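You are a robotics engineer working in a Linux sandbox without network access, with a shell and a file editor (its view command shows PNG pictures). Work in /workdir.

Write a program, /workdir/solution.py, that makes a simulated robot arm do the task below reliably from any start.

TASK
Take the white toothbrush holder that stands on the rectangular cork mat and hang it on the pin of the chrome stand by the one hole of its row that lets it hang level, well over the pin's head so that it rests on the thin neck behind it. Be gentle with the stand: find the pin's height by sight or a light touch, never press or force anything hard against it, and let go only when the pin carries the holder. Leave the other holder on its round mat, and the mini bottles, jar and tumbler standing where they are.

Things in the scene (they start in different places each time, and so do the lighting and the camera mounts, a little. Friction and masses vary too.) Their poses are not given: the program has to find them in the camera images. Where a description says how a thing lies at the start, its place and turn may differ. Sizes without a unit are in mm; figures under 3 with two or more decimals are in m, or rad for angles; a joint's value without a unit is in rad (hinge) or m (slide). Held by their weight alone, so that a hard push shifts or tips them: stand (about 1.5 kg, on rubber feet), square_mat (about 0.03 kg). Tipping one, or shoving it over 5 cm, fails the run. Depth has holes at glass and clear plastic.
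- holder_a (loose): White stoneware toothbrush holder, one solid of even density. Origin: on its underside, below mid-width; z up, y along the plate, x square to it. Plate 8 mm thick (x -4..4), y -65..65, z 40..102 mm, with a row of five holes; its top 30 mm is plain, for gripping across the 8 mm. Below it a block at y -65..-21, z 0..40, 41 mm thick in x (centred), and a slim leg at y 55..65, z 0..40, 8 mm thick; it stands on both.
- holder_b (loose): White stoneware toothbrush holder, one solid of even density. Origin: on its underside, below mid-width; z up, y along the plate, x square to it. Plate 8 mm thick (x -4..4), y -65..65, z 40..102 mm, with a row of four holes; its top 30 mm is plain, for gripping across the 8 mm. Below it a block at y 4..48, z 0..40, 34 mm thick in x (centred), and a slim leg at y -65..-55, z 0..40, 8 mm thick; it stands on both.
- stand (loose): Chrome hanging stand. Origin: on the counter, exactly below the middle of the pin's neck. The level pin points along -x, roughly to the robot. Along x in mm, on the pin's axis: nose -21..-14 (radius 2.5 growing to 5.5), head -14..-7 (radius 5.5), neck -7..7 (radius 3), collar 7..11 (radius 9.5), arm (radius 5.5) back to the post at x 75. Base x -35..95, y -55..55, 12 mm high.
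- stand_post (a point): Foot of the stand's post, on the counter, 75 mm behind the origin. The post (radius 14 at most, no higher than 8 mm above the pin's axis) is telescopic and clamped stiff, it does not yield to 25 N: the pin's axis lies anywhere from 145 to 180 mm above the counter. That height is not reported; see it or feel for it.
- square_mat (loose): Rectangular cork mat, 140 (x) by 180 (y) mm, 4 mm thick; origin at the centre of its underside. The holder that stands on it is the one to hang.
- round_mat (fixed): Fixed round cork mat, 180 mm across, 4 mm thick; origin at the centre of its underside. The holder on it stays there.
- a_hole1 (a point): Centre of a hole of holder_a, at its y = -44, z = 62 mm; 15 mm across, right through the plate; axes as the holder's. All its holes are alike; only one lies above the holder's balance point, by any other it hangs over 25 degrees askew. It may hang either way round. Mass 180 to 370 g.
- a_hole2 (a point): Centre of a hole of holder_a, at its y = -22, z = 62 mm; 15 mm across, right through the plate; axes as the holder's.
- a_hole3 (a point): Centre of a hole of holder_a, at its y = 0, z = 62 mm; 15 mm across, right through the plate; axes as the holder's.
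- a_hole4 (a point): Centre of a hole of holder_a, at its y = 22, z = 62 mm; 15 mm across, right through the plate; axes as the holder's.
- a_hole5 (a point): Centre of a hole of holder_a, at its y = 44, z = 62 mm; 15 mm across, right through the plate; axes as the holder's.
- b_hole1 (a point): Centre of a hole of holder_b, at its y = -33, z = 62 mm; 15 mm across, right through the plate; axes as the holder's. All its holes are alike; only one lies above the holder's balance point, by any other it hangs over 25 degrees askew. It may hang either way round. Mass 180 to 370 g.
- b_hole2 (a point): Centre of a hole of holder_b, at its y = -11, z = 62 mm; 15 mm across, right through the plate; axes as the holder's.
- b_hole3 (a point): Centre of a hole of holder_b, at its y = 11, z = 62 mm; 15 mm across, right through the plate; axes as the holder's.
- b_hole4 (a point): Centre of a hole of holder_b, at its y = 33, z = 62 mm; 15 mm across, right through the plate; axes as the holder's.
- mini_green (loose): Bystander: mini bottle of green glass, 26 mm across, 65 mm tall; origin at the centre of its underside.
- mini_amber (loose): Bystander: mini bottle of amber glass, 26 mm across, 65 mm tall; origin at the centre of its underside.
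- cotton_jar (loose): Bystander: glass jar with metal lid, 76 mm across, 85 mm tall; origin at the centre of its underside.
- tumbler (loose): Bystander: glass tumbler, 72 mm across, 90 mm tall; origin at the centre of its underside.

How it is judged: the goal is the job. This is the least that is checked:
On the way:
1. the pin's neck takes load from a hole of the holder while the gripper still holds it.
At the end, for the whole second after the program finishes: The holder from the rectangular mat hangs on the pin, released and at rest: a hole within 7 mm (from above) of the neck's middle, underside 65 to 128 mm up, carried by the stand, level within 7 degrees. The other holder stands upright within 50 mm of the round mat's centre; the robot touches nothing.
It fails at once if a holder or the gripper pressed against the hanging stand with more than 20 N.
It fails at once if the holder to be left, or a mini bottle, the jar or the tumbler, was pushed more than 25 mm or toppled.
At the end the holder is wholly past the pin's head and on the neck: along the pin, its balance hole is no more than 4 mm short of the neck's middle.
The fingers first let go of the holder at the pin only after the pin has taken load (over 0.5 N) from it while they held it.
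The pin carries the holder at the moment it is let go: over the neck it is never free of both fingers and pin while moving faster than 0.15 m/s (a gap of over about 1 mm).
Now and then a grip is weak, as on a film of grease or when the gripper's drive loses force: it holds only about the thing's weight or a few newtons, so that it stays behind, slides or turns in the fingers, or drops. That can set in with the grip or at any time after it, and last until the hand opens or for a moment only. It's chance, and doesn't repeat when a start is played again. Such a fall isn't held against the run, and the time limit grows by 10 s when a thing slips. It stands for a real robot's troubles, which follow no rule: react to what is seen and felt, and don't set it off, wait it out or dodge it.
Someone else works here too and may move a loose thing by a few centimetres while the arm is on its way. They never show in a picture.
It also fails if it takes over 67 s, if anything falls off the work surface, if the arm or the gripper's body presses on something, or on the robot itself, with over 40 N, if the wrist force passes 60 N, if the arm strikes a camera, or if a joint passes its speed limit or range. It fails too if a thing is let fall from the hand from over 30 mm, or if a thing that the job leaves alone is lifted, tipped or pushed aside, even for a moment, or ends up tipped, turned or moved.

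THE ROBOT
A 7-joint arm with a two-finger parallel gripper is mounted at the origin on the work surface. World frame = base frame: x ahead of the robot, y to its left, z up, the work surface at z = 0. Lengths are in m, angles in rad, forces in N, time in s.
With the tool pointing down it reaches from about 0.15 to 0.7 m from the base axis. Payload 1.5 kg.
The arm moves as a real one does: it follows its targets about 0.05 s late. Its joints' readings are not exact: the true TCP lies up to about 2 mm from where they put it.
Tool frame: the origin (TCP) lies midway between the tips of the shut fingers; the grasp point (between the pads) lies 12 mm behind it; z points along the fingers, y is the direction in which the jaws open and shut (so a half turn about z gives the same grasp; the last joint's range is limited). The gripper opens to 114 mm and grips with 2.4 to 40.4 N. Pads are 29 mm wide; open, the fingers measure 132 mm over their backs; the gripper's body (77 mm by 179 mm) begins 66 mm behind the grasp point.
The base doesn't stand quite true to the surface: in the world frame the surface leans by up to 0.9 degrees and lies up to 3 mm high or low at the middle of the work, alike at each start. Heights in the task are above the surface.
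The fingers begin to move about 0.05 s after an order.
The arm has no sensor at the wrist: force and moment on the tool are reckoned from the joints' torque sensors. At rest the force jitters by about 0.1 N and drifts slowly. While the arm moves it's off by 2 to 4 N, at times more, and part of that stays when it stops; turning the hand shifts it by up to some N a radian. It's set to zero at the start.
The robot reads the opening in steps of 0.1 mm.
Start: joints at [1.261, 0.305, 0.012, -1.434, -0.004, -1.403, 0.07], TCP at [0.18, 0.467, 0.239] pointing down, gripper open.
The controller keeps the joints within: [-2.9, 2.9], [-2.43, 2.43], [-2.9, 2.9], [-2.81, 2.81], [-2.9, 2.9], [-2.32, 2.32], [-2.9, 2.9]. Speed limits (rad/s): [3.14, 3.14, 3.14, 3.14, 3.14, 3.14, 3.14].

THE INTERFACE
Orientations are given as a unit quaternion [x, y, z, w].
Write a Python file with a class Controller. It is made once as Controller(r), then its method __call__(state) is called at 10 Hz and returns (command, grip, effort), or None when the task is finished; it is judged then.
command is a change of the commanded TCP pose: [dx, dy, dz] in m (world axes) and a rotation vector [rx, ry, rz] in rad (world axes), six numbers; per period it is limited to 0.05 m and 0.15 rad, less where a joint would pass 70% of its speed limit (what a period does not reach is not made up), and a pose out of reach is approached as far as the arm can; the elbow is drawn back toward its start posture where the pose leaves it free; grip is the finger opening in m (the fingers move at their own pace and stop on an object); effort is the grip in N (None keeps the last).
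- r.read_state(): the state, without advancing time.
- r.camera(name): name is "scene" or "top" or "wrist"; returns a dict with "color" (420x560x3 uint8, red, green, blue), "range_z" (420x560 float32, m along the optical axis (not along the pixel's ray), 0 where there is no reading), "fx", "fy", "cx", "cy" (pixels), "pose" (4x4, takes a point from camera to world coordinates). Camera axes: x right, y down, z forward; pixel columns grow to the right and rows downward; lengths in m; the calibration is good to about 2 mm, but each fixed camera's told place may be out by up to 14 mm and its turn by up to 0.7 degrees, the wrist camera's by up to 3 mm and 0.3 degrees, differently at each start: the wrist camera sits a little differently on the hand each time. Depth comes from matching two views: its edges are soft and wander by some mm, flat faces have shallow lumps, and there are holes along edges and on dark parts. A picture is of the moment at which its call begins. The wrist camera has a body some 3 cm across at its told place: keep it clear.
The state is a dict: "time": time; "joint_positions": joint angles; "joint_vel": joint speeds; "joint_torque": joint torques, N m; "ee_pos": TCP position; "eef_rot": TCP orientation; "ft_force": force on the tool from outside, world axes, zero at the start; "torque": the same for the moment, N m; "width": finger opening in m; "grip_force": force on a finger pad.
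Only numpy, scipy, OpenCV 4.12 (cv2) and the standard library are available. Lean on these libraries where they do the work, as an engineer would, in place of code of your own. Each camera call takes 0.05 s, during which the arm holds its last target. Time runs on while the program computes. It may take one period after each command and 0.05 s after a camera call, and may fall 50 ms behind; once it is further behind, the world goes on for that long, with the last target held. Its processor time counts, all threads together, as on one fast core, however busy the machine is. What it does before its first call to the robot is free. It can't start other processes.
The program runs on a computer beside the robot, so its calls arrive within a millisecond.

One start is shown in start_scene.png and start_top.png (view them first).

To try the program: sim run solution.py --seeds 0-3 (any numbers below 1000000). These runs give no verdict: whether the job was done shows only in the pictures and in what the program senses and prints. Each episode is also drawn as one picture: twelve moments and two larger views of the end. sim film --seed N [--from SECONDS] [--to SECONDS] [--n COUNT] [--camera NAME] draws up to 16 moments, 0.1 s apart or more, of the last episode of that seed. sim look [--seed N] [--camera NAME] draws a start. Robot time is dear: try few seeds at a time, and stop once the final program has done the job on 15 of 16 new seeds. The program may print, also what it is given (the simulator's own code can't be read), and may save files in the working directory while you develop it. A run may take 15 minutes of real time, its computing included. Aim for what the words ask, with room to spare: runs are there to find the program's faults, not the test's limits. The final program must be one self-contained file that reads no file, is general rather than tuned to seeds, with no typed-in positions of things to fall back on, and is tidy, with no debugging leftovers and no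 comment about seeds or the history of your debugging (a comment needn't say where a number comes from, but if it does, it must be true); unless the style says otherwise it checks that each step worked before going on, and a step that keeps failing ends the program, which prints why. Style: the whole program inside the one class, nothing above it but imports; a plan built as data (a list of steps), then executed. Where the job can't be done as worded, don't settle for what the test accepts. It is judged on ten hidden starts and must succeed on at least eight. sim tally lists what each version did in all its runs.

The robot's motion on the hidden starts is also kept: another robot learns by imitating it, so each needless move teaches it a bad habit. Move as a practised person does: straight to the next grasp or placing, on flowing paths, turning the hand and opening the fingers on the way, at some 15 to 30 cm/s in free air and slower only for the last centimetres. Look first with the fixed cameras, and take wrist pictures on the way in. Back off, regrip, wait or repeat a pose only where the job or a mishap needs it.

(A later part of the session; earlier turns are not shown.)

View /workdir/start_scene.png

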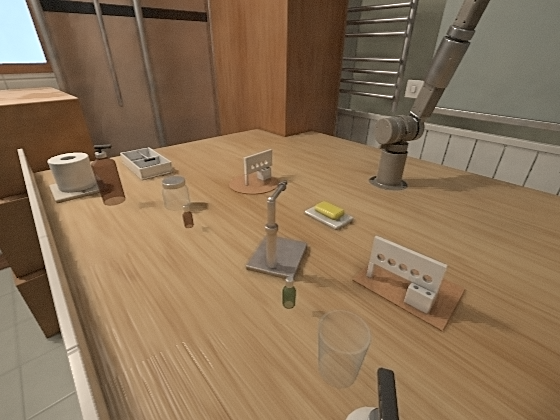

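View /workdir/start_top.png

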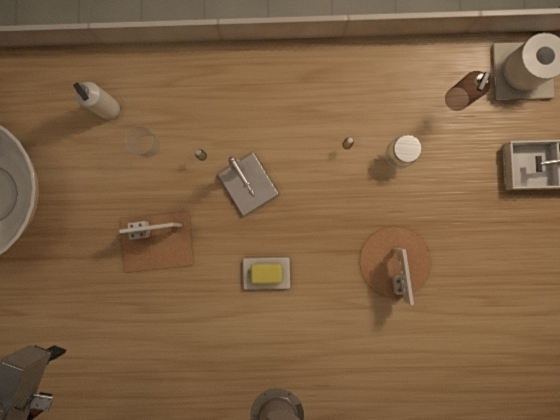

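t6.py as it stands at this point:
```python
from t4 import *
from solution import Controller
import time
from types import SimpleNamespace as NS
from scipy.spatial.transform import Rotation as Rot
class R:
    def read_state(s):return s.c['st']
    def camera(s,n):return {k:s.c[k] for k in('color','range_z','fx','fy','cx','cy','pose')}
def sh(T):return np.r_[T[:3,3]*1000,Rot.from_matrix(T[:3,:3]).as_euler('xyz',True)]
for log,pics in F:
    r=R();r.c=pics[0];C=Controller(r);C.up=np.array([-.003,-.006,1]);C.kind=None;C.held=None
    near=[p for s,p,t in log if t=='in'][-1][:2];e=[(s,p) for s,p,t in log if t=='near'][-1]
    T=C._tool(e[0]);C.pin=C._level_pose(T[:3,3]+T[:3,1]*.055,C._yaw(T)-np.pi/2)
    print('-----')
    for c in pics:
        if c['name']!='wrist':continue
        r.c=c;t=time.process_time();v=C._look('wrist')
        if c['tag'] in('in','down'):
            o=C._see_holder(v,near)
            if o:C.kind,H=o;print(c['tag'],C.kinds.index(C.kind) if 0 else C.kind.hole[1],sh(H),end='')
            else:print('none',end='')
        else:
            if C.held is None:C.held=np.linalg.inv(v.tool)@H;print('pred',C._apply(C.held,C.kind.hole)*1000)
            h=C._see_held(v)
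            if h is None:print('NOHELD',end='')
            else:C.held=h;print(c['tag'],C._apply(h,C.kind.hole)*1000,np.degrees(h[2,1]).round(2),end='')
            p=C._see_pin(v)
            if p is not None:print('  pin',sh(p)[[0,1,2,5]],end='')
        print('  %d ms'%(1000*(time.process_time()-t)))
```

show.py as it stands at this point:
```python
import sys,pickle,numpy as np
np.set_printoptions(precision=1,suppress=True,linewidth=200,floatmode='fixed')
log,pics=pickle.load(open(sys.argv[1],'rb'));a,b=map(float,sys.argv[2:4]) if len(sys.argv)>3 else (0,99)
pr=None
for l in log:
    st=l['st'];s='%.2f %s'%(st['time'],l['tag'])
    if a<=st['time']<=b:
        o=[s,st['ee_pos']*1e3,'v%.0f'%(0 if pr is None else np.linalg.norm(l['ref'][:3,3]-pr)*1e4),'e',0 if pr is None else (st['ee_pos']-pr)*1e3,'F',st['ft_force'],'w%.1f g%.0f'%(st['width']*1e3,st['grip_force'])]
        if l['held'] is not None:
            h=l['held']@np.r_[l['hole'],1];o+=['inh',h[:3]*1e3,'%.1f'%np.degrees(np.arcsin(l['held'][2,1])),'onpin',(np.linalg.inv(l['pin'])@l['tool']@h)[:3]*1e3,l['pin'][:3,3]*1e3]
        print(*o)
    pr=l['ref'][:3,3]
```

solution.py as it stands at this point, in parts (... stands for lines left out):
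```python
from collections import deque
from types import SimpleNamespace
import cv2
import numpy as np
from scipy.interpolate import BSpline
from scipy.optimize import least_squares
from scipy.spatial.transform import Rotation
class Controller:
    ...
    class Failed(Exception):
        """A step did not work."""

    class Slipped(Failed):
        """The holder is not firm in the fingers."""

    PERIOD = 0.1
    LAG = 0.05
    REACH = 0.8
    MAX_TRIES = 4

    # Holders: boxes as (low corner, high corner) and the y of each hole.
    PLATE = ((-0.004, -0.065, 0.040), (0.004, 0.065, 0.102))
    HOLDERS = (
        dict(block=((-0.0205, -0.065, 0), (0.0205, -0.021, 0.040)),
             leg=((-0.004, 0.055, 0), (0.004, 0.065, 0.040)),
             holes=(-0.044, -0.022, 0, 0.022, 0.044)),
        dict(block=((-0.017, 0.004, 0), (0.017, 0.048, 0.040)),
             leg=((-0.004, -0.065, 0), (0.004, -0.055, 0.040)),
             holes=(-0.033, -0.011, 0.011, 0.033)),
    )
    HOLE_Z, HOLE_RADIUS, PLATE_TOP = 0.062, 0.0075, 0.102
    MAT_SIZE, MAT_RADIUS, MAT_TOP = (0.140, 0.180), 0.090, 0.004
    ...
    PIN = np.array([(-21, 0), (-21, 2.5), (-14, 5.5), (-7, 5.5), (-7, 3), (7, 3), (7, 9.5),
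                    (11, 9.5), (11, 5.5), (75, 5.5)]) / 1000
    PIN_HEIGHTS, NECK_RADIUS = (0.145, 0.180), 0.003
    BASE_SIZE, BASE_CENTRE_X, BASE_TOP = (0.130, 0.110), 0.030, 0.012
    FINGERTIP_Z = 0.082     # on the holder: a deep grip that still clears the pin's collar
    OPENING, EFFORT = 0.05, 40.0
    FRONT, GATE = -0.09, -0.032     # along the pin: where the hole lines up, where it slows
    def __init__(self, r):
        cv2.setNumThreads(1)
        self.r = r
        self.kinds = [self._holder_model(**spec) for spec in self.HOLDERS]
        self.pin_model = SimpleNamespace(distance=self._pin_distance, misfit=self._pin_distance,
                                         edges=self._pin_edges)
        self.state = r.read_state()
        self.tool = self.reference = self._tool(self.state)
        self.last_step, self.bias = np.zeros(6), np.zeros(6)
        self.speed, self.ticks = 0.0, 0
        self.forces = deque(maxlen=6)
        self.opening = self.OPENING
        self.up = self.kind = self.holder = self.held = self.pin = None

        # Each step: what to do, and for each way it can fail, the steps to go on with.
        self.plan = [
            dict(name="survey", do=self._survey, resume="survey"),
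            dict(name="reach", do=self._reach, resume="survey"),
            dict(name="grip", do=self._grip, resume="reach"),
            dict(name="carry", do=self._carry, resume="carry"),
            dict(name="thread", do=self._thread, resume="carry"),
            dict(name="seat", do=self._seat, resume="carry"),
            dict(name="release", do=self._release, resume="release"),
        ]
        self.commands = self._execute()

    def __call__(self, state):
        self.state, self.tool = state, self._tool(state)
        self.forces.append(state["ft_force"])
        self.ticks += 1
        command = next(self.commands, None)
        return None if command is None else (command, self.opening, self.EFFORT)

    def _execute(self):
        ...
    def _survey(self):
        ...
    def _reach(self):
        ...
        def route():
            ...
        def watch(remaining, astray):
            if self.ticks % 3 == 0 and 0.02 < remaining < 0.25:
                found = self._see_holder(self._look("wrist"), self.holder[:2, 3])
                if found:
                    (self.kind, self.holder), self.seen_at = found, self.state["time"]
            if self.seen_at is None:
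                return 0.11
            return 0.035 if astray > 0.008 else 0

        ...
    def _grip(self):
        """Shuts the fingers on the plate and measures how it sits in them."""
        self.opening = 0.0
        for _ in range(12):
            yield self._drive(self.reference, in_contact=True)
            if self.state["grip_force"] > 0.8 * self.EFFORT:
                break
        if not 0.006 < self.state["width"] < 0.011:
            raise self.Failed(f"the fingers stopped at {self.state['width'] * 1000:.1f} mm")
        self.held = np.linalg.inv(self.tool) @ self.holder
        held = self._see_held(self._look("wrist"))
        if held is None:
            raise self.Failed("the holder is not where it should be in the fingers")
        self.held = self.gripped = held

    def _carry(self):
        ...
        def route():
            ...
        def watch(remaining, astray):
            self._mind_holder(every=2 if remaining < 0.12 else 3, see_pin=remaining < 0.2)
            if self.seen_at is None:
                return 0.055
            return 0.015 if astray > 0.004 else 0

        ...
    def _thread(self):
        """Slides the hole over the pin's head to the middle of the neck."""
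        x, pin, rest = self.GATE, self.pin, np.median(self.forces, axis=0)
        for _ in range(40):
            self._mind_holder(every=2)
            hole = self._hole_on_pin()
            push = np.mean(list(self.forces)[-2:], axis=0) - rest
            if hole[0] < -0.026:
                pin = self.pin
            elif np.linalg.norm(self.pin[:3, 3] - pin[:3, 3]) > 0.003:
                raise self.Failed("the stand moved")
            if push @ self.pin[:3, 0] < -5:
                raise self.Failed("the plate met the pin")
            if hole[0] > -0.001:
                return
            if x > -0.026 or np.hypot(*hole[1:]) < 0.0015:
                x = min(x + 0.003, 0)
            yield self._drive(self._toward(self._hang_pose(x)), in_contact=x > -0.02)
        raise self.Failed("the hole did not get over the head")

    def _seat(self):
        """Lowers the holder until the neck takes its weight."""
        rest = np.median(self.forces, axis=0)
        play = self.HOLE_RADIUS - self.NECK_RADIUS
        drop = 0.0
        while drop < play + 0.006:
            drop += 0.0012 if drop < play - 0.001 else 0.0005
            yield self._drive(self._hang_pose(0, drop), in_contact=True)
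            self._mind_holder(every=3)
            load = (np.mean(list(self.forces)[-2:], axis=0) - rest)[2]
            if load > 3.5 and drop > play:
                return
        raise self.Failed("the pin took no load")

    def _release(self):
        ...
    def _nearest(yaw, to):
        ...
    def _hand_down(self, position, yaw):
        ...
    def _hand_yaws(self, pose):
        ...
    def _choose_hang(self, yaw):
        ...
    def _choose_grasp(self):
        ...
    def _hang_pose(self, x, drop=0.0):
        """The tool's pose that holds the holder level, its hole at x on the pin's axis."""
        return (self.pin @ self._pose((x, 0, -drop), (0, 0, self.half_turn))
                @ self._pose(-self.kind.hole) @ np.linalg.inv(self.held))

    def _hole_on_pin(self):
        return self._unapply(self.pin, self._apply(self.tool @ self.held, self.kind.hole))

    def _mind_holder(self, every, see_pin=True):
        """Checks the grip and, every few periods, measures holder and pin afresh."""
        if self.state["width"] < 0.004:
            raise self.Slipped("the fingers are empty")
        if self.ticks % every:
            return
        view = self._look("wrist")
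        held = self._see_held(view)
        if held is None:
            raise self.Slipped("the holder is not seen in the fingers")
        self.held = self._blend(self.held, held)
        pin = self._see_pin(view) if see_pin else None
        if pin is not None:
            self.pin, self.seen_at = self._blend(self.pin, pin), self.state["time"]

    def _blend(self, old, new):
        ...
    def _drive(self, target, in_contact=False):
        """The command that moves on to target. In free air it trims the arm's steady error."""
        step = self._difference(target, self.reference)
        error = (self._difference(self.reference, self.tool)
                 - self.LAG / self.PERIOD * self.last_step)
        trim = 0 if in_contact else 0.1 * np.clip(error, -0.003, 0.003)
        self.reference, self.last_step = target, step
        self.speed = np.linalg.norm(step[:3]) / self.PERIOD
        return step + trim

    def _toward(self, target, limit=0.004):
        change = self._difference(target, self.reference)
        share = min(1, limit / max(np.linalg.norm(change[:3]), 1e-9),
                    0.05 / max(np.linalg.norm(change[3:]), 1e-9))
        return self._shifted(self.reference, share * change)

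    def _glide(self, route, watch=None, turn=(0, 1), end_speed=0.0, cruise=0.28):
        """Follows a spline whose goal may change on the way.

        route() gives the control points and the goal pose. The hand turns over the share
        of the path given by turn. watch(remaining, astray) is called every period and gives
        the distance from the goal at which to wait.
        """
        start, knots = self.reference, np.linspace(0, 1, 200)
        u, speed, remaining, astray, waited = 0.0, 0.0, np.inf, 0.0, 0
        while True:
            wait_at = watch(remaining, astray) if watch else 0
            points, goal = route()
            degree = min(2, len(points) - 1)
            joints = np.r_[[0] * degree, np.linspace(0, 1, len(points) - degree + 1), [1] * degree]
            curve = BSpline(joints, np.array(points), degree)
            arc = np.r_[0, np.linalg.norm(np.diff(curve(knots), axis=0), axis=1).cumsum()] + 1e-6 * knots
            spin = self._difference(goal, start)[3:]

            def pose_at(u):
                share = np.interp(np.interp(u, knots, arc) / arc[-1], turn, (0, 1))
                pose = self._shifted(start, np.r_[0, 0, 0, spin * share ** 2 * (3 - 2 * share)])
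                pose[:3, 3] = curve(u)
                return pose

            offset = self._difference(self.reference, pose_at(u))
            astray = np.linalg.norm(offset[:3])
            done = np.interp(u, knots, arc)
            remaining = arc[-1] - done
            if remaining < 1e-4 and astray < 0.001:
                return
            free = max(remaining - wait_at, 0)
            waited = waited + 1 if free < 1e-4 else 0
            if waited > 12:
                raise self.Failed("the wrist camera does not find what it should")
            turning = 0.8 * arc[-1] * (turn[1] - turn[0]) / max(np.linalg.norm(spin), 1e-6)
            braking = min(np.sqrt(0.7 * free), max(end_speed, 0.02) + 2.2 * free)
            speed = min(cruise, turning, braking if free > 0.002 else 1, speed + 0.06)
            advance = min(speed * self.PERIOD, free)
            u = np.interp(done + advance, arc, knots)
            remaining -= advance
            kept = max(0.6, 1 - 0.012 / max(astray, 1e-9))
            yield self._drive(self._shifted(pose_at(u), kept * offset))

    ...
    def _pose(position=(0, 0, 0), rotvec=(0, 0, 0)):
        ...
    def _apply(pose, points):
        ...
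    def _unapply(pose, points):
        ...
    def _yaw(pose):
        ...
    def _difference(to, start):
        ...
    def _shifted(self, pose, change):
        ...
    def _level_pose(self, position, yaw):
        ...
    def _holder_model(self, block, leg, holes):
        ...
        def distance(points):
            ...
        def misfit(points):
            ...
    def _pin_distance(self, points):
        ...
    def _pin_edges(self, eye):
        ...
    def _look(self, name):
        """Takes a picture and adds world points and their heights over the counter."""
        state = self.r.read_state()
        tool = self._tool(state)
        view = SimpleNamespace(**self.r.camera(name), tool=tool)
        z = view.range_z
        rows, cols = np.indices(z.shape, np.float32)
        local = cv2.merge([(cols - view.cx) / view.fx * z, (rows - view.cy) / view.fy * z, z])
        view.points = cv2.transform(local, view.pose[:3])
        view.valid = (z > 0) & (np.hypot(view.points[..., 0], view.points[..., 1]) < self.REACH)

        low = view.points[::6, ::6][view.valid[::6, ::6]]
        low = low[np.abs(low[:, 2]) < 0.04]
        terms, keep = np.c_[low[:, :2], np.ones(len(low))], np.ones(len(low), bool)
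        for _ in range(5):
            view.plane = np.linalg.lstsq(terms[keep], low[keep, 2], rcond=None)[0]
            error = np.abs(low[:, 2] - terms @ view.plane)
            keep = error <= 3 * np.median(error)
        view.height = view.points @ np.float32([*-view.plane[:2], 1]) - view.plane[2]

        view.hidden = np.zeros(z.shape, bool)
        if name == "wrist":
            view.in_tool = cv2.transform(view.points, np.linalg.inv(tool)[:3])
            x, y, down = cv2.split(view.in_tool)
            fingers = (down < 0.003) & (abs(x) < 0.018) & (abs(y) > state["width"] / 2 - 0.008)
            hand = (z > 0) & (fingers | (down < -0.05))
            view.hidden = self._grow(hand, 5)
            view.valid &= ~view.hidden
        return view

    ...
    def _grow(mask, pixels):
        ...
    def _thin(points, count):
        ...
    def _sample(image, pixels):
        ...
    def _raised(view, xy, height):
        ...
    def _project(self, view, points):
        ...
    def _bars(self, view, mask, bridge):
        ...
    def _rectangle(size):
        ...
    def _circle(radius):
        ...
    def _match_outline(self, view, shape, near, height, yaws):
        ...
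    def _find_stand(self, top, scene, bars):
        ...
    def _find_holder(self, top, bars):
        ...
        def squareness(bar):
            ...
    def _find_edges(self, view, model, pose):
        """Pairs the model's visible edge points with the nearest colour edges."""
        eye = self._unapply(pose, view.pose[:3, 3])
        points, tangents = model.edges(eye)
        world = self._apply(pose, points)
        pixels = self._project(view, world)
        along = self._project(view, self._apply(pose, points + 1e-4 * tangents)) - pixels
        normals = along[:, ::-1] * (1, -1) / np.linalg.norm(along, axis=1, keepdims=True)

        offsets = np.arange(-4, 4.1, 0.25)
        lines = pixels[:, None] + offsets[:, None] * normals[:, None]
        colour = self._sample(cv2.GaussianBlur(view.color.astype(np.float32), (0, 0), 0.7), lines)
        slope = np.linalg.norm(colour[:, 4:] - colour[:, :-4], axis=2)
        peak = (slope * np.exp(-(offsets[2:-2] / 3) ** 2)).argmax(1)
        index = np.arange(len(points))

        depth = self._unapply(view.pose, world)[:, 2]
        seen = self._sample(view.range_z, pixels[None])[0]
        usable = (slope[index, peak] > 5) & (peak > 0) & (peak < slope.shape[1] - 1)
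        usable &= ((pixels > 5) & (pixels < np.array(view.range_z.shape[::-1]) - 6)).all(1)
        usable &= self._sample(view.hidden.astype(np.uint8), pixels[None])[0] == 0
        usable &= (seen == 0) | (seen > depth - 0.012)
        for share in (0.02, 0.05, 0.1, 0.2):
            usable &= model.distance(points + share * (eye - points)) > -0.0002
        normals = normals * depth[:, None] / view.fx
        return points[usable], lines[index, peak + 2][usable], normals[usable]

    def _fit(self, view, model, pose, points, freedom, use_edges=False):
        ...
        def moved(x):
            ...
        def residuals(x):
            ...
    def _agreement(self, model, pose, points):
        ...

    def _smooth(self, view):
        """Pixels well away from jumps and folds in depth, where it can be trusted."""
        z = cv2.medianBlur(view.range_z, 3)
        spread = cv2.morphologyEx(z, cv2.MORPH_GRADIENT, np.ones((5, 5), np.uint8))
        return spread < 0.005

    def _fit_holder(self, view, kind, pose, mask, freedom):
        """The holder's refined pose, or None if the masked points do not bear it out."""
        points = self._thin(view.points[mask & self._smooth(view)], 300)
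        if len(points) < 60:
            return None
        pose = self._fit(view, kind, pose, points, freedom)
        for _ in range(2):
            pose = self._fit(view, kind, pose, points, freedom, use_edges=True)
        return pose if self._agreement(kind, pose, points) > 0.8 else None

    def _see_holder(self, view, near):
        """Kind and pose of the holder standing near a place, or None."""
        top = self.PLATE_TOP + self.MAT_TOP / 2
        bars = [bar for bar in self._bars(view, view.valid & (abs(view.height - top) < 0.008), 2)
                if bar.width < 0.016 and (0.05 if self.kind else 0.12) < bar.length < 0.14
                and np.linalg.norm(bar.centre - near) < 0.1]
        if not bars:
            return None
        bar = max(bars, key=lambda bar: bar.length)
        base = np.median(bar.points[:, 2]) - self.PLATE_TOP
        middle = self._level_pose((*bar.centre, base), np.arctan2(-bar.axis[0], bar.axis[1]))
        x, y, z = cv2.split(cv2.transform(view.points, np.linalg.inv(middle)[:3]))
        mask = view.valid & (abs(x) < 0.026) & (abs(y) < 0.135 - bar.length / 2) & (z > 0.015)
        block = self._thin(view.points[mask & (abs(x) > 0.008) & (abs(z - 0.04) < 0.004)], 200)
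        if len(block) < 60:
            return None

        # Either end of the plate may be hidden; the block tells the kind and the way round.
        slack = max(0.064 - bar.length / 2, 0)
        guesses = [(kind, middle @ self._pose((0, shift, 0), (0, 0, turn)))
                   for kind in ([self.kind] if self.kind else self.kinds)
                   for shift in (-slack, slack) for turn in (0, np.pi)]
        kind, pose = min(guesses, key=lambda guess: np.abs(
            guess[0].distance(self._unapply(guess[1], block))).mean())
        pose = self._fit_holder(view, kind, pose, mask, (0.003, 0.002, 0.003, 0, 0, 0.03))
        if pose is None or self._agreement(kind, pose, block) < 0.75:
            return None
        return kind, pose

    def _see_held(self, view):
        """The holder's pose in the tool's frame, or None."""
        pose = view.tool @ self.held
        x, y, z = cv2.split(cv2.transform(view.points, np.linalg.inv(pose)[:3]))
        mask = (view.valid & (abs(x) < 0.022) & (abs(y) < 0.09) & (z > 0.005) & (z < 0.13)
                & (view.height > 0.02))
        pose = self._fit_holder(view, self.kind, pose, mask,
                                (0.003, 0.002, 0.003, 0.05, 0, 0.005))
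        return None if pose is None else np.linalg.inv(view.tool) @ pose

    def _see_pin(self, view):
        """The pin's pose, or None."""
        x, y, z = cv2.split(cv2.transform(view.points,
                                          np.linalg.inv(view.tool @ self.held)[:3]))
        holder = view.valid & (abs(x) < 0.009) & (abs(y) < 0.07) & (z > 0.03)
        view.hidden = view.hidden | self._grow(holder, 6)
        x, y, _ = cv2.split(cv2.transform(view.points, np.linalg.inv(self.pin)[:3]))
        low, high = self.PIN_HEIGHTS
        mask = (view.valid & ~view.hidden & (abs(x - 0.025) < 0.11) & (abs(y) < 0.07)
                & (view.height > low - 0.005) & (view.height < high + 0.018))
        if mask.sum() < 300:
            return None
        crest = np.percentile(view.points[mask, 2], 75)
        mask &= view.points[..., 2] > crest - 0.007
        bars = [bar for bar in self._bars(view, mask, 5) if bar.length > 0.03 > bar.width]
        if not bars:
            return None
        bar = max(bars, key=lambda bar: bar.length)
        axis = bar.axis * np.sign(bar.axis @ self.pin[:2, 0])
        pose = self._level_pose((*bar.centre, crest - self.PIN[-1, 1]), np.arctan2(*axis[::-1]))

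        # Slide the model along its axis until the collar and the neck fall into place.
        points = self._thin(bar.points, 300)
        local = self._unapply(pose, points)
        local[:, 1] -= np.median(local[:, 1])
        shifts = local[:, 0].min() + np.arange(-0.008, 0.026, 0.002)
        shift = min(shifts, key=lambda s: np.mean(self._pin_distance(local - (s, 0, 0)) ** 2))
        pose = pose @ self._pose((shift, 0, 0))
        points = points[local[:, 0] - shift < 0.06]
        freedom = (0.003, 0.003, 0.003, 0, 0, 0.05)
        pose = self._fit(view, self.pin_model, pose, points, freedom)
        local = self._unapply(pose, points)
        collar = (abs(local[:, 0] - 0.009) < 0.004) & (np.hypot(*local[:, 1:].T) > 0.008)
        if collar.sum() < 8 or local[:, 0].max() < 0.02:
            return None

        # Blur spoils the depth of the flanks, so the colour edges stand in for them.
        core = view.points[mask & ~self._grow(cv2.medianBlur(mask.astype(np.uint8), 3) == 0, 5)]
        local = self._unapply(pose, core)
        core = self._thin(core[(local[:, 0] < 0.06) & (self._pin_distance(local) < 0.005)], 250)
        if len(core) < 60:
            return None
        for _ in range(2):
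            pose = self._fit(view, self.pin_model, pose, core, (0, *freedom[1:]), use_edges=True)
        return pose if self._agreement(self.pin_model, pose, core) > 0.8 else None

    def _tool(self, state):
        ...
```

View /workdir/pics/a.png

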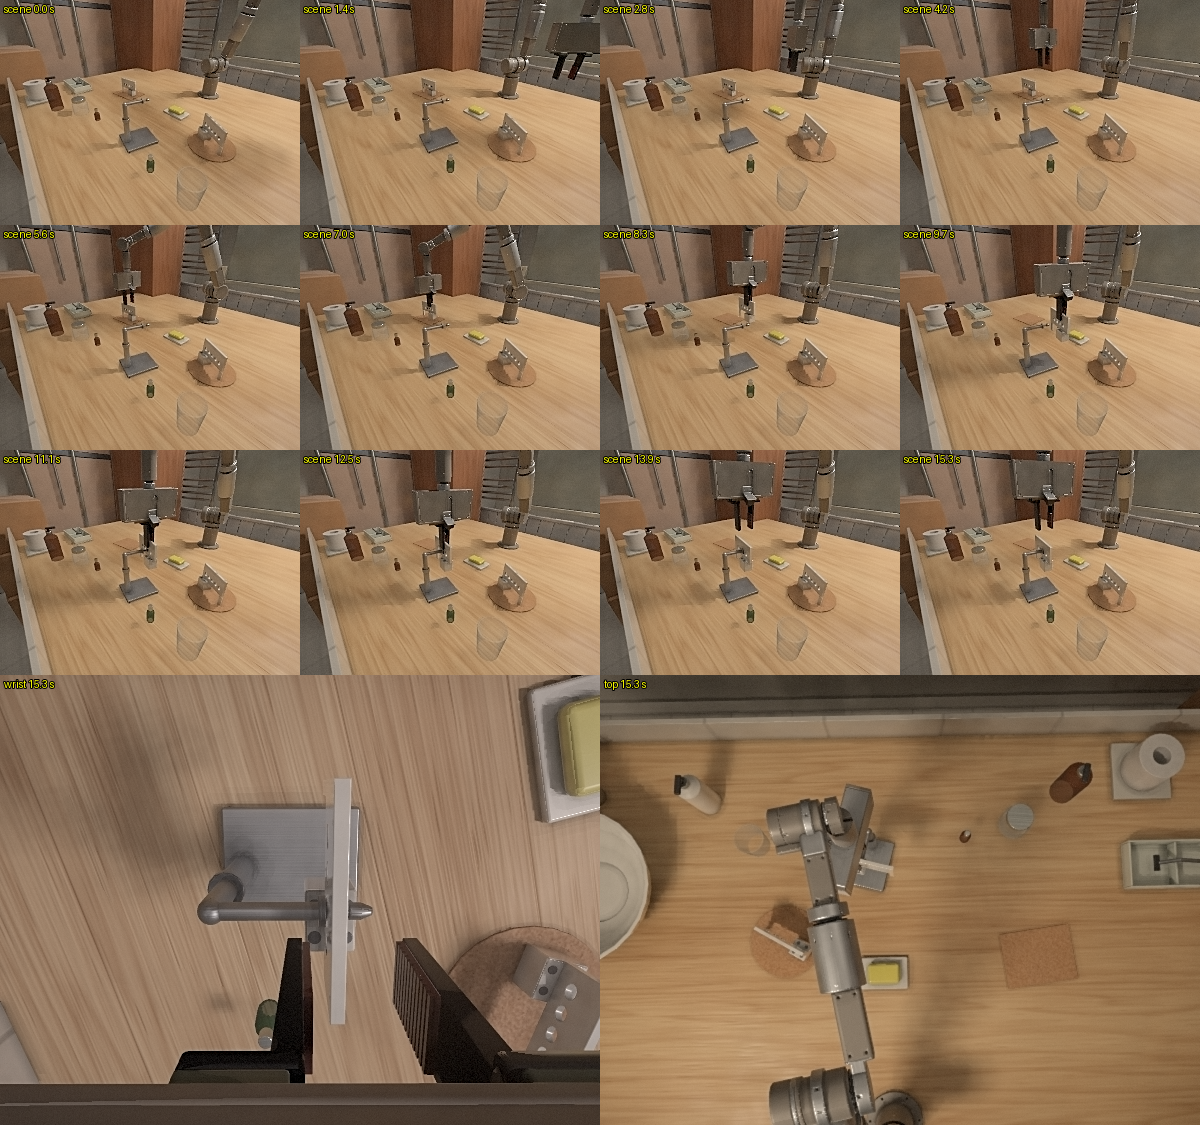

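```bash
cd /workdir; cat > ov.py <<'E'
import sys,pickle,cv2,numpy as np
from solution import Controller as C0
np.set_printoptions(precision=2,suppress=True,linewidth=200)
class R:
    def read_state(s):return s.c['st']
    def camera(s,n):return {k:s.c[k] for k in('color','range_z','fx','fy','cx','cy','pose')}
class Controller(C0):
    def _find_edges(s,view,model,pose,*a):
        o=super()._find_edges(view,model,pose,*a);s.last=(view,o,model);return o
    def _fit(s,*a,**k):
        s.lp=super()._fit(*a,**k);return s.lp
    def tile(s,w=80,h=140):
        v,(a,px,n),m=s.last;u=s._project(v,s._apply(s.lp,a));c=np.clip(((u.min(0)+u.max(0))/2).astype(int)-(w,h),0,(560-2*w,420-2*h))
        k=3;im=cv2.resize(v.color[c[1]:c[1]+2*h,c[0]:c[0]+2*w,::-1],None,fx=k,fy=k,interpolation=cv2.INTER_CUBIC)
        for P,col in((u,(0,255,0)),(px,(0,0,255))):
            for p in P:cv2.circle(im,tuple(np.rint((p-c+.5)*k-.5).astype(int).tolist()),1,col,-1)
        return im
def load(f):
    log,pics=pickle.load(open(f,'rb'));r=R();r.c=pics[0];C=Controller(r)
    def at(c):
        r.c=c;e=c['est'];C.up,C.holder,C.held,C.pin=e['up'],e['holder'],e['held'],e['pin'];C.kind=([k for k in C.kinds if k.hole[1]==e['kind']]+[None])[0]
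        return C._look(c['name'])
    return log,pics,C,at
if __name__=='__main__':
    log,pics,C,at=load(sys.argv[1]);T=[]
    for t in map(float,sys.argv[2:]):
        c=min(pics,key=lambda c:abs(c['st']['time']-t));v=at(c);h=C._see_held(v);print(c['st']['time'],h if h is None else C._apply(h,C.kind.hole)*1e3);T.append(C.tile())
    cv2.imwrite('pics/a.png',np.hstack(T))
E
python3 ov.py data/r_19791684225.pkl 7.33 7.58 7.83 8.5
```

View /workdir/pics/a.png

```text
7.325 [-0.25  1.19 18.14]
7.575 [ 1.34  1.09 18.28]
7.825 [ 1.29  1.13 18.3 ]
8.525 [ 1.95  1.23 17.91]
```

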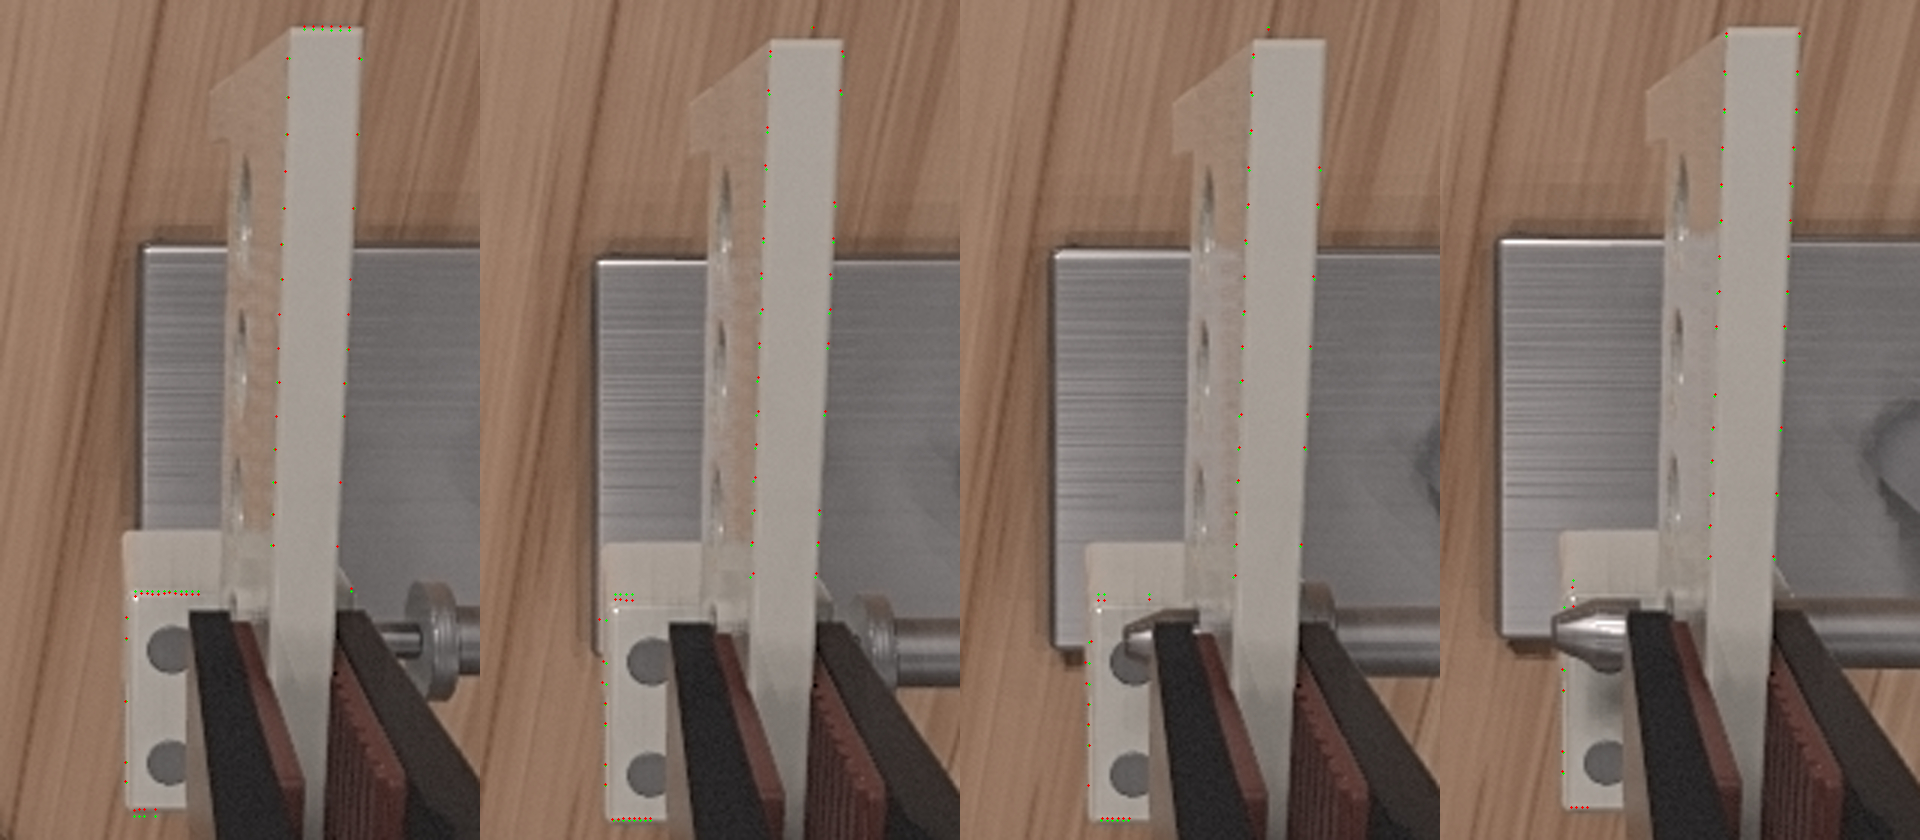

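```bash
cd /workdir; python3 - <<'E'
s=open('solution.py').read()
def rep(a,b):
    global s
    assert s.count(a)==1,a
    s=s.replace(a,b)
def between(a,b,new):
    global s
    i=s.index(a);j=s.index(b,i);s=s[:i]+new+s[j:]
between('    def _fit_holder(','    def _see_holder(','''    def _fit_holder(self, view, kind, pose, mask, freedom):
        """The holder's refined pose, or None if the masked points do not bear it out."""
        points = self._thin(view.points[mask & self._smooth(view)], 300)
        close = points[np.abs(kind.misfit(self._unapply(pose, points))) < 0.004]
        if len(close) < 60:
            return None
        for _ in range(2):
            pose = self._fit(view, kind, pose, close, freedom, use_edges=True)
        return pose if self._agreement(kind, pose, points) > 0.75 else None

''')
rep('''        slack = max(0.064 - bar.length / 2, 0)
        guesses = [(kind, middle @ self._pose((0, shift, 0), (0, 0, turn)))
                   for kind in ([self.kind] if self.kind else self.kinds)
                   for shift in (-slack, slack) for turn in (0, np.pi)]
''','''        slack = max(0.064 - bar.length / 2, 0)
        shifts = [0] if bar.length > 0.124 else [
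            -side * slack for side in (-1, 1)
            if self._in_the_open(view, self._apply(middle, (0, side * bar.length / 2, self.PLATE_TOP)))]
        if len(shifts) != 1:
            return None
        guesses = [(kind, middle @ self._pose((0, shifts[0], 0), (0, 0, turn)))
                   for kind in ([self.kind] if self.kind else self.kinds) for turn in (0, np.pi)]
''')
rep("# Either end of the plate may be hidden;","# One end of the plate may be hidden;")
rep("(0.05 if self.kind else 0.12)","(0.05 if self.kind else 0.124)")
rep('''    def _see_holder(''','''    def _in_the_open(self, view, point):
        """Whether a point is seen clear of the hand and of the picture's border."""
        blind = np.pad(view.hidden[1:-1, 1:-1], 1, constant_values=True)
        pixel = self._project(view, point)[None, None]
        return not self._sample(self._grow(blind, 10).astype(np.uint8), pixel)[0, 0]

    def _see_holder(''')
between('    def _see_held(','    def _see_pin(','''    def _see_held(self, view):
        """The holder's pose in the tool's frame, wherever it has slid or turned; or None."""
        x, y, z = cv2.split(view.in_tool)
        middle = self.held[1, 3]
        strip = (view.valid & (abs(y - middle) < 0.0025) & (x > 0) & (x < 0.11)
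                 & (abs(z - (self.held[2, 3] - self.PLATE_TOP)) < 0.05))
        profile = view.in_tool[strip & self._smooth(view)][:, ::2]
        if len(profile) < 100:
            return None

        # The plate's top edge gives height and tilt, its end near the camera the rest.
        line = cv2.fitLine(self._thin(profile, 200), cv2.DIST_WELSCH, 0.001, 1e-4, 1e-3).ravel()
        along, centre = line[:2] * np.sign(line[0]), line[2:]
        up = np.array([along[1], -along[0]])
        profile = view.in_tool[strip][:, ::2] - centre
        on_top = profile[np.abs(profile @ up) < 0.002]
        if len(on_top) < 100:
            return None
        end = np.percentile(on_top @ along, 99)
        origin = centre + (end - self.PLATE[1][1]) * along - self.PLATE_TOP * up
        y_axis = np.sign(self.held[0, 1]) * np.insert(along, 1, 0)
        z_axis = np.insert(up, 1, 0)
        held = self._pose(np.insert(origin, 1, middle))
        held[:3, :3] = np.c_[np.cross(y_axis, z_axis), y_axis, z_axis]

        pose = view.tool @ held
        x, y, z = cv2.split(cv2.transform(view.points, np.linalg.inv(pose)[:3]))
        mask = (view.valid & (abs(x) < 0.022) & (abs(y) < 0.075) & (z > 0.03) & (z < 0.11)
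                & ((abs(x) < 0.005) | (z < 0.046)))
        pose = self._fit_holder(view, self.kind, pose, mask, (0.003, 0.002, 0.003, 0.05, 0, 0.005))
        return None if pose is None else np.linalg.inv(view.tool) @ pose

''')
rep("offsets = np.arange(-4, 4.1, 0.25)","offsets = np.arange(-5, 5.1, 0.25)")
rep("offsets[2:-2] / 3)","offsets[2:-2] / 4)")
rep('''        view = SimpleNamespace(**self.r.camera(name), tool=tool)
''','''        view = SimpleNamespace(**self.r.camera(name), tool=tool)
        self.cycle = self.PERIOD + self.PICTURE_TIME
''')
rep("    LAG = 0.05\n","    PICTURE_TIME = 0.05\n    LAG = 0.055\n")
rep("        self.ticks += 1\n","        self.cycle = self.PERIOD\n")
rep('''        self.last_step, self.bias = np.zeros(6), np.zeros(6)
        self.speed, self.ticks = 0.0, 0
''','''        self.last_step, self.cycle = np.zeros(6), self.PERIOD
''')
rep("if self.ticks % 3 == 0 and 0.02 < remaining < 0.25:","if 0.012 < remaining < 0.22:")
rep("                return 0.11\n","                return 0.08\n")
rep("self._mind_holder(every=2 if remaining < 0.12 else 3, see_pin=remaining < 0.2)","self._mind_holder(see_pin=remaining < 0.18)")
rep("self._mind_holder(every=2)","self._mind_holder()")
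rep("self._mind_holder(every=3)","self._mind_holder()")
rep("(self, every, see_pin=True)","(self, see_pin=True)")
rep('''        if self.ticks % every:
            return
''','')
rep("and, every few periods, measures","and measures")
rep("x = min(x + 0.003, 0)","x = min(x + 0.004, 0)")
rep("self._toward(self._hang_pose(x))","self._toward(self._hang_pose(x), 0.006)")
between("        error = (self._difference(self.reference","        return step + trim",'''        error = (self._difference(self.reference, self.tool)
                 - self.LAG / self.PERIOD * self.last_step)
        for part in (slice(0, 3), slice(3, 6)):
            moving = self.last_step[part]
            error[part] -= moving * (moving @ error[part]) / (moving @ moving + 0.004 ** 2)
        trim = 0 if in_contact else 0.12 * np.clip(error, -0.002, 0.002)
        self.reference, self.last_step = target, step
''')
rep("speed + 0.06)","speed + 0.6 * self.cycle)")
rep("advance = min(speed * self.PERIOD, free)","advance = min(speed * self.cycle, free)")
rep("cruise=0.28","cruise=0.26")
rep("turning = 0.8 * arc[-1]","turning = 0.09 / self.cycle * arc[-1]")
rep("drop += 0.0012 if drop < play - 0.001 else 0.0005","drop += 0.0015 if drop < play - 0.002 else 0.0005")
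rep("if hole[0] > -0.001:","if x == 0 and hole[0] > -0.003:")
open('solution.py','w').write(s)
E
cat > re.tmp <<'E'
from ov import *
import glob,time
for f in sys.argv[1:]:
    log,pics,C,at=load(f);H=[];n=0;tt=[];G=[]
    for c in pics[3:]:
        if c['name']!='wrist':continue
        t=time.process_time();v=at(c)
        if c['tag']=='reach':
            o=C._see_holder(v,C.holder[:2,3])
            if o:G.append(np.r_[o[1][:3,3]*1e3,np.degrees(C._yaw(o[1]))])
        elif c['tag']!='release':
            h=C._see_held(v)
            if h is None:n+=1
            else:H.append(np.r_[C._apply(h,C.kind.hole)*1e3,np.degrees(h[2,1])])
            C._see_pin(v)
        tt.append(time.process_time()-t)
    print(f,'G',len(G),np.ptp(G,axis=0),'held',len(H),'miss',n,np.median(H,0),np.ptp(H,axis=0),'t',max(tt))
E
mv re.tmp rp.py; OMP_NUM_THREADS=1 python3 rp.py data/r_*; OMP_NUM_THREADS=1 python3 t6.py | grep -cE "NOHELD"
```

```text
data/r_19791527390.pkl G 3 [0.13 0.01 0.37 0.06] held 23 miss 0 [-0.33 -1.4  17.56 -0.21] [0.22 0.75 0.24 0.19] t 0.09885543000000019
data/r_19791666183.pkl G 3 [0.73 0.97 0.3  0.12] held 23 miss 0 [-1.12  1.64 19.03 -0.19] [1.86 1.23 0.45 0.6 ] t 0.09542791400000006
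data/r_19791684225.pkl G 3 [0.53 0.38 0.39 0.26] held 19 miss 0 [-0.12  1.13 18.21  0.14] [0.95 0.39 0.32 0.41] t 0.09564300500000034
data/r_19791926681.pkl G 3 [0.26 0.57 0.43 0.19] held 20 miss 0 [ 0.22  0.41 25.66 -0.4 ] [0.81 1.07 7.39 0.93] t 0.061034385000000135
0
```

```bash
cd /workdir; python3 show.py data/r_19791926681.pkl 3.3 9.2; cat > rp2.py <<'E'
from ov import *
log,pics,C,at=load(sys.argv[1])
for c in pics[3:]:
    if c['tag'] in('reach','release'):continue
    v=at(c);h=C._see_held(v);print(c['st']['time'],h if h is None else (C._apply(h,C.kind.hole)*1e3,round(np.degrees(h[2,1]),2)))
E
python3 rp2.py data/r_19791666183.pkl
```

```text
3.33 reach [505.7 251.0  93.6] v14 e [0.6 0.2 0.9] F [-1.1 -1.1 -1.3] w50.0 g0
3.43 grip [505.6 250.7  91.5] v0 e [ 0.5 -0.0  0.1] F [-1.3 -1.4 -1.2] w50.0 g0
3.53 grip [505.6 250.6  90.9] v0 e [ 0.5 -0.2 -0.5] F [ 0.0 -1.4 -0.7] w47.5 g0
3.63 grip [505.6 250.5  90.6] v0 e [ 0.5 -0.2 -0.7] F [-0.8 -1.1 -1.9] w37.7 g0
3.73 grip [505.6 250.5  90.4] v0 e [ 0.5 -0.3 -0.9] F [-1.3 -0.5 -1.7] w26.6 g0
3.83 grip [505.5 250.5  90.2] v0 e [ 0.4 -0.3 -1.2] F [-1.1 -0.3 -1.6] w15.4 g0
3.93 carry [505.3 250.4  90.0] v60 e [ 0.2 -0.3 -1.3] F [-0.4 -0.4 -1.4] w7.9 g40 inh [-0.1 -0.5 18.5] 0.2 onpin [-33.9 250.8 -83.7] [608.3  19.1 153.9]
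4.13 carry [504.3 250.1  90.3] v120 e [-0.7 -0.6 -7.0] F [ 0.7 -0.2 -4.8] w7.9 g40 inh [-0.1 -0.5 18.5] 0.2 onpin [-35.0 250.7 -83.4] [608.3  19.1 153.9]
4.23 carry [499.1 247.3  97.3] v180 e [ -5.9  -2.5 -12.0] F [-2.1 -1.3 -5.5] w7.9 g40 inh [-0.1 -0.5 18.5] 0.2 onpin [-41.2 249.5 -76.4] [608.3  19.1 153.9]
4.33 carry [503.8 247.8 114.2] v239 e [ -0.6   1.3 -12.8] F [-0.2 -2.2 -4.5] w7.9 g40 inh [-0.1 -0.5 18.5] 0.2 onpin [-36.1 248.8 -59.5] [608.3  19.1 153.9]
4.48 carry [502.3 242.8 134.7] v277 e [ -0.7   5.9 -14.1] F [ 0.2  1.4 -5.6] w7.9 g40 inh [-0.1 -0.5 18.5] 0.2 onpin [-38.9 244.6 -39.0] [608.3  19.1 153.9]
4.58 carry [500.3 228.3 156.5] v278 e [  0.5  12.0 -10.5] F [-0.5 -0.5 -3.3] w7.9 g40 inh [-0.1 -0.5 18.5] 0.2 onpin [-44.8 231.3 -17.1] [608.3  19.1 153.9]
4.68 carry [501.3 206.4 172.4] v280 e [ 5.5 17.0 -0.8] F [ 0.4  0.1 -3.8] w7.9 g40 inh [-0.0 -0.1 18.5] 0.1 onpin [-49.4 210.2  -1.0] [608.3  19.1 153.9]
4.83 carry [499.9 174.2 174.8] v280 e [ 7.4 12.5  1.7] F [ 4.3  2.8 -3.3] w7.9 g40 inh [-0.0 -0.1 18.5] 0.1 onpin [-59.8 179.6   1.6] [608.3  19.1 153.9]
4.93 carry [490.1 150.0 173.8] v280 e [-1.5 16.3  0.8] F [-2.5  0.5 -5.6] w7.9 g40 inh [-0.0 -0.1 18.5] 0.1 onpin [-76.4 159.3   0.7] [608.3  19.1 153.9]
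5.03 carry [495.0 119.2 174.1] v265 e [ 1.6 13.4  1.3] F [ 0.2 -1.2 -4.3] w8.0 g18 inh [ 0.6  0.3 20.2] -0.6 onpin [-79.9 128.8  -0.5] [608.3  19.1 153.9]
5.18 carry [495.9  90.7 173.9] v207 e [-1.6 11.1  0.6] F [-1.8  3.4 -4.9] w7.8 g40 inh [ 0.6  0.3 20.2] -0.6 onpin [-87.1 101.3  -0.5] [608.3  19.1 153.9]
5.28 carry [501.7  70.5 174.0] v161 e [-0.7 11.0  0.4] F [ 2.7 -1.7 -3.9] w7.8 g40 inh [ 0.6  0.3 20.2] -0.6 onpin [-87.3  80.2  -0.2] [608.3  19.1 153.9]
5.38 carry [502.4  46.9 175.1] v103 e [-4.6  2.8  1.4] F [-1.6 -3.8 -3.3] w7.8 g40 inh [ 0.3  0.0 25.7] -0.4 onpin [-87.2  27.0   0.9] [593.6  48.7 148.8]
5.53 carry [508.4  37.4 175.7] v90 e [-1.3  3.2  1.8] F [-1.4  1.5 -3.9] w7.8 g40 inh [ 0.3  0.0 25.7] -0.4 onpin [-84.2  16.3   1.5] [593.6  48.7 148.8]
5.63 carry [510.2  32.8 175.4] v86 e [-4.4  6.2  1.4] F [-1.6 -0.4 -4.7] w7.8 g40 inh [ 0.3  0.1 25.6] -0.4 onpin [-84.2  11.2   1.2] [593.8  48.8 148.9]
5.78 carry [517.7  21.2 175.4] v85 e [-4.1 -0.9  1.4] F [-0.3 -1.3 -4.1] w7.8 g40 inh [ 0.3  0.1 25.6] -0.4 onpin [-80.7  -2.3   1.3] [593.8  48.8 148.9]
5.88 carry [526.5  22.0 174.2] v77 e [-3.7 -1.4  0.1] F [-1.3 -0.3 -5.9] w7.8 g40 inh [ 0.2  0.2 25.7] -0.4 onpin [-72.1  -4.0  -0.1] [593.9  48.8 149.0]
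6.03 carry [531.9  25.1 174.1] v93 e [-5.0 -2.2 -0.1] F [-4.5 -0.3 -4.1] w7.8 g40 inh [ 0.2  0.2 25.7] -0.4 onpin [-66.2  -2.8  -0.2] [593.9  48.8 149.0]
6.13 carry [543.1  29.4 173.9] v73 e [-2.2 -1.6 -0.5] F [-1.5 -0.5 -4.7] w7.8 g40 inh [ 0.2  0.2 25.7] -0.5 onpin [-53.9  -2.5  -0.7] [593.9  48.9 149.1]
6.28 carry [546.6  34.5 174.0] v57 e [-5.4  0.6 -0.4] F [-3.2 -1.4 -3.7] w7.8 g40 inh [ 0.2  0.2 25.7] -0.5 onpin [-49.3   1.3  -0.6] [593.9  48.9 149.1]
6.38 carry [557.9  36.5 174.2] v44 e [ 0.6  0.4 -0.4] F [ 2.4  0.0 -4.1] w7.8 g40 inh [ 0.2  0.3 25.7] -0.5 onpin [-37.5  -0.4  -0.6] [593.9  48.8 149.2]
6.53 carry [558.2  38.1 174.4] v21 e [-3.2  0.5 -0.3] F [-2.5 -0.2 -2.3] w7.8 g40 inh [ 0.2  0.3 25.7] -0.5 onpin [-37.0   1.2  -0.4] [593.9  48.8 149.2]
6.63 thread [564.2  39.3 174.2] v29 e [ 0.8  0.9 -0.4] F [-0.2  0.4 -4.7] w7.8 g40 inh [ 0.2  0.4 25.7] -0.4 onpin [-30.7   0.3  -0.5] [593.9  48.9 149.2]
6.83 thread [563.3  38.8 174.6] v30 e [-2.7 -0.8 -0.2] F [-3.9 -1.0 -4.5] w7.8 g40 inh [ 0.2  0.4 25.7] -0.4 onpin [-31.9   0.1  -0.2] [593.9  48.9 149.2]
6.93 thread [569.1  39.9 174.7] v30 e [ 0.3 -0.5 -0.1] F [-1.4 -1.0 -4.1] w7.8 g40 inh [ 0.2  0.4 25.7] -0.5 onpin [-25.8  -0.6  -0.2] [593.9  48.9 149.3]
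7.08 thread [569.1  40.3 174.8] v30 e [-2.5 -1.1 -0.1] F [-2.3 -2.0 -3.1] w7.8 g40 inh [ 0.2  0.4 25.7] -0.5 onpin [-25.9  -0.2  -0.1] [593.9  48.9 149.3]
7.18 thread [574.0  41.6 174.7] v33 e [-0.6 -0.7 -0.2] F [-1.0  0.2 -3.5] w7.8 g40 inh [ 0.2  0.0 25.7] -0.5 onpin [-21.0  -0.6  -0.3] [593.8  48.9 149.3]
7.33 thread [574.9  42.4 175.0] v30 e [-2.8 -1.1  0.0] F [-3.6 -1.2 -3.3] w7.8 g40 inh [ 0.2  0.0 25.7] -0.5 onpin [-20.1  -0.2   0.0] [593.8  48.9 149.3]
7.43 thread [580.7  43.8 174.7] v29 e [ 0.2 -0.6 -0.3] F [-1.5 -1.8 -4.8] w7.8 g40 inh [ 0.3  0.1 25.7] -0.5 onpin [-13.9  -0.7  -0.3] [593.8  49.0 149.3]
7.58 thread [580.5  44.4 174.9] v30 e [-2.7 -0.9 -0.1] F [-1.8 -2.6 -3.6] w7.8 g40 inh [ 0.3  0.1 25.7] -0.5 onpin [-14.0  -0.0  -0.1] [593.8  49.0 149.3]
7.68 thread [586.2  45.5 174.8] v29 e [ 0.1 -0.7 -0.2] F [-1.1  0.3 -4.1] w7.8 g40 inh [ 0.3  0.2 25.7] -0.5 onpin [-8.0 -0.7 -0.2] [593.8  49.0 149.3]
7.83 thread [586.2  46.3 175.0] v30 e [-2.7 -0.9 -0.0] F [-1.5 -0.9 -4.2] w7.8 g40 inh [ 0.3  0.2 25.7] -0.5 onpin [-8.0  0.0 -0.0] [593.8  49.0 149.3]
7.93 thread [591.8  47.4 174.8] v20 e [ 0.1 -0.7 -0.2] F [-0.8 -0.0 -3.1] w7.8 g40 inh [ 0.2  0.2 25.7] -0.3 onpin [-2.0 -0.8 -0.2] [593.8  49.0 149.3]
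8.08 thread [591.6  48.1 175.0] v0 e [-2.0 -0.6 -0.0] F [-2.3 -0.9 -3.8] w7.8 g40 inh [ 0.2  0.2 25.7] -0.3 onpin [-2.2  0.1 -0.0] [593.8  49.0 149.3]
8.18 seat [595.5  48.3 174.6] v13 e [ 1.8 -0.4 -0.4] F [ 0.7 -1.2 -5.2] w7.8 g40 inh [ 0.2  0.3 25.6] -0.2 onpin [ 1.8 -0.9 -0.2] [593.8  49.0 149.3]
8.33 seat [593.0  48.2 174.7] v12 e [-0.6 -0.4  1.0] F [-1.5 -1.7 -4.1] w7.8 g40 inh [ 0.2  0.3 25.6] -0.2 onpin [-0.7 -0.2 -0.2] [593.8  49.0 149.3]
8.43 seat [596.2  47.9 174.5] v13 e [ 2.6 -0.6  2.0] F [-1.1 -0.6 -4.2] w7.8 g40 inh [ 0.3  0.3 25.5] -0.1 onpin [ 2.5 -1.4 -0.4] [593.8  49.0 149.3]
8.58 seat [594.8  48.4 173.3] v5 e [ 1.2 -0.1  2.1] F [ 0.1  0.4 -5.4] w7.8 g40 inh [ 0.3  0.3 25.5] -0.1 onpin [ 1.2 -0.5 -1.5] [593.8  49.0 149.3]
8.68 seat [594.9  48.4 171.7] v5 e [ 1.3 -0.1  0.9] F [-0.5  0.0 -4.1] w7.8 g40 inh [ 0.3  0.3 25.5] -0.1 onpin [ 1.3 -0.5 -3.2] [593.8  49.0 149.3]
8.78 seat [594.6  48.5 170.8] v5 e [ 1.0 -0.0  0.6] F [-1.0  0.3 -4.1] w7.8 g40 inh [ 0.2  0.2 25.5] -0.2 onpin [ 0.9 -0.4 -4.0] [593.8  49.0 149.3]
8.93 seat [594.6  48.5 170.6] v5 e [ 0.9 -0.1  0.8] F [-0.8  0.6 -1.5] w7.8 g40 inh [ 0.2  0.2 25.5] -0.2 onpin [ 0.9 -0.4 -4.3] [593.8  49.0 149.3]
9.03 release [594.6  48.5 170.4] v0 e [ 0.9 -0.1  1.2] F [-0.8  0.7  0.7] w7.8 g40 inh [ 0.2  0.2 25.5] -0.2 onpin [ 0.9 -0.4 -4.4] [593.8  49.0 149.3]
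9.13 release [595.1  48.5 169.8] v0 e [ 1.5 -0.1  0.6] F [-0.7 -1.1 -0.7] w10.2 g0 inh [ 0.2  0.2 25.5] -0.2 onpin [ 1.5 -0.6 -5.0] [593.8  49.0 149.3]
3.05 (array([-1.01,  0.56, 18.99]), np.float64(-0.08))
3.1 (array([-1.59,  0.66, 19.03]), np.float64(-0.04))
3.45 (array([-1.12,  0.56, 18.88]), np.float64(-0.19))
3.8 (array([-1.21,  0.96, 18.87]), np.float64(-0.23))
4.15 (array([-1.31,  1.5 , 18.88]), np.float64(-0.3))
4.5 (array([-1.13,  1.66, 18.96]), np.float64(-0.27))
4.85 (array([-1.11,  1.62, 19.  ]), np.float64(-0.28))
5.1 (array([-1.8 ,  1.59, 18.93]), np.float64(-0.24))
5.35 (array([-1.39,  1.44, 18.89]), np.float64(-0.45))
5.6 (array([-1.5 ,  1.68, 18.93]), np.float64(-0.3))
5.85 (array([-1.21,  1.73, 18.93]), np.float64(-0.41))
6.1 (array([-0.91,  1.74, 19.07]), np.float64(-0.14))
6.35 (array([-0.75,  1.67, 19.32]), np.float64(0.03))
6.6 (array([-0.66,  1.64, 19.29]), np.float64(0.15))
6.65 (array([-0.72,  1.72, 19.26]), np.float64(0.03))
6.9 (array([-0.9 ,  1.73, 19.17]), np.float64(-0.07))
7.15 (array([-0.89,  1.73, 19.12]), np.float64(-0.12))
7.4 (array([-1.25,  1.79, 18.89]), np.float64(-0.38))
7.65 (array([-1.22,  1.74, 19.08]), np.float64(-0.19))
7.9 (array([-1.09,  1.67, 19.07]), np.float64(-0.25))
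8.15 (array([-0.99,  1.04, 19.09]), np.float64(-0.13))
8.6 (array([-2.52,  1.  , 19.22]), np.float64(-0.07))
8.95 (array([-0.99,  0.99, 19.05]), np.float64(-0.18))
```

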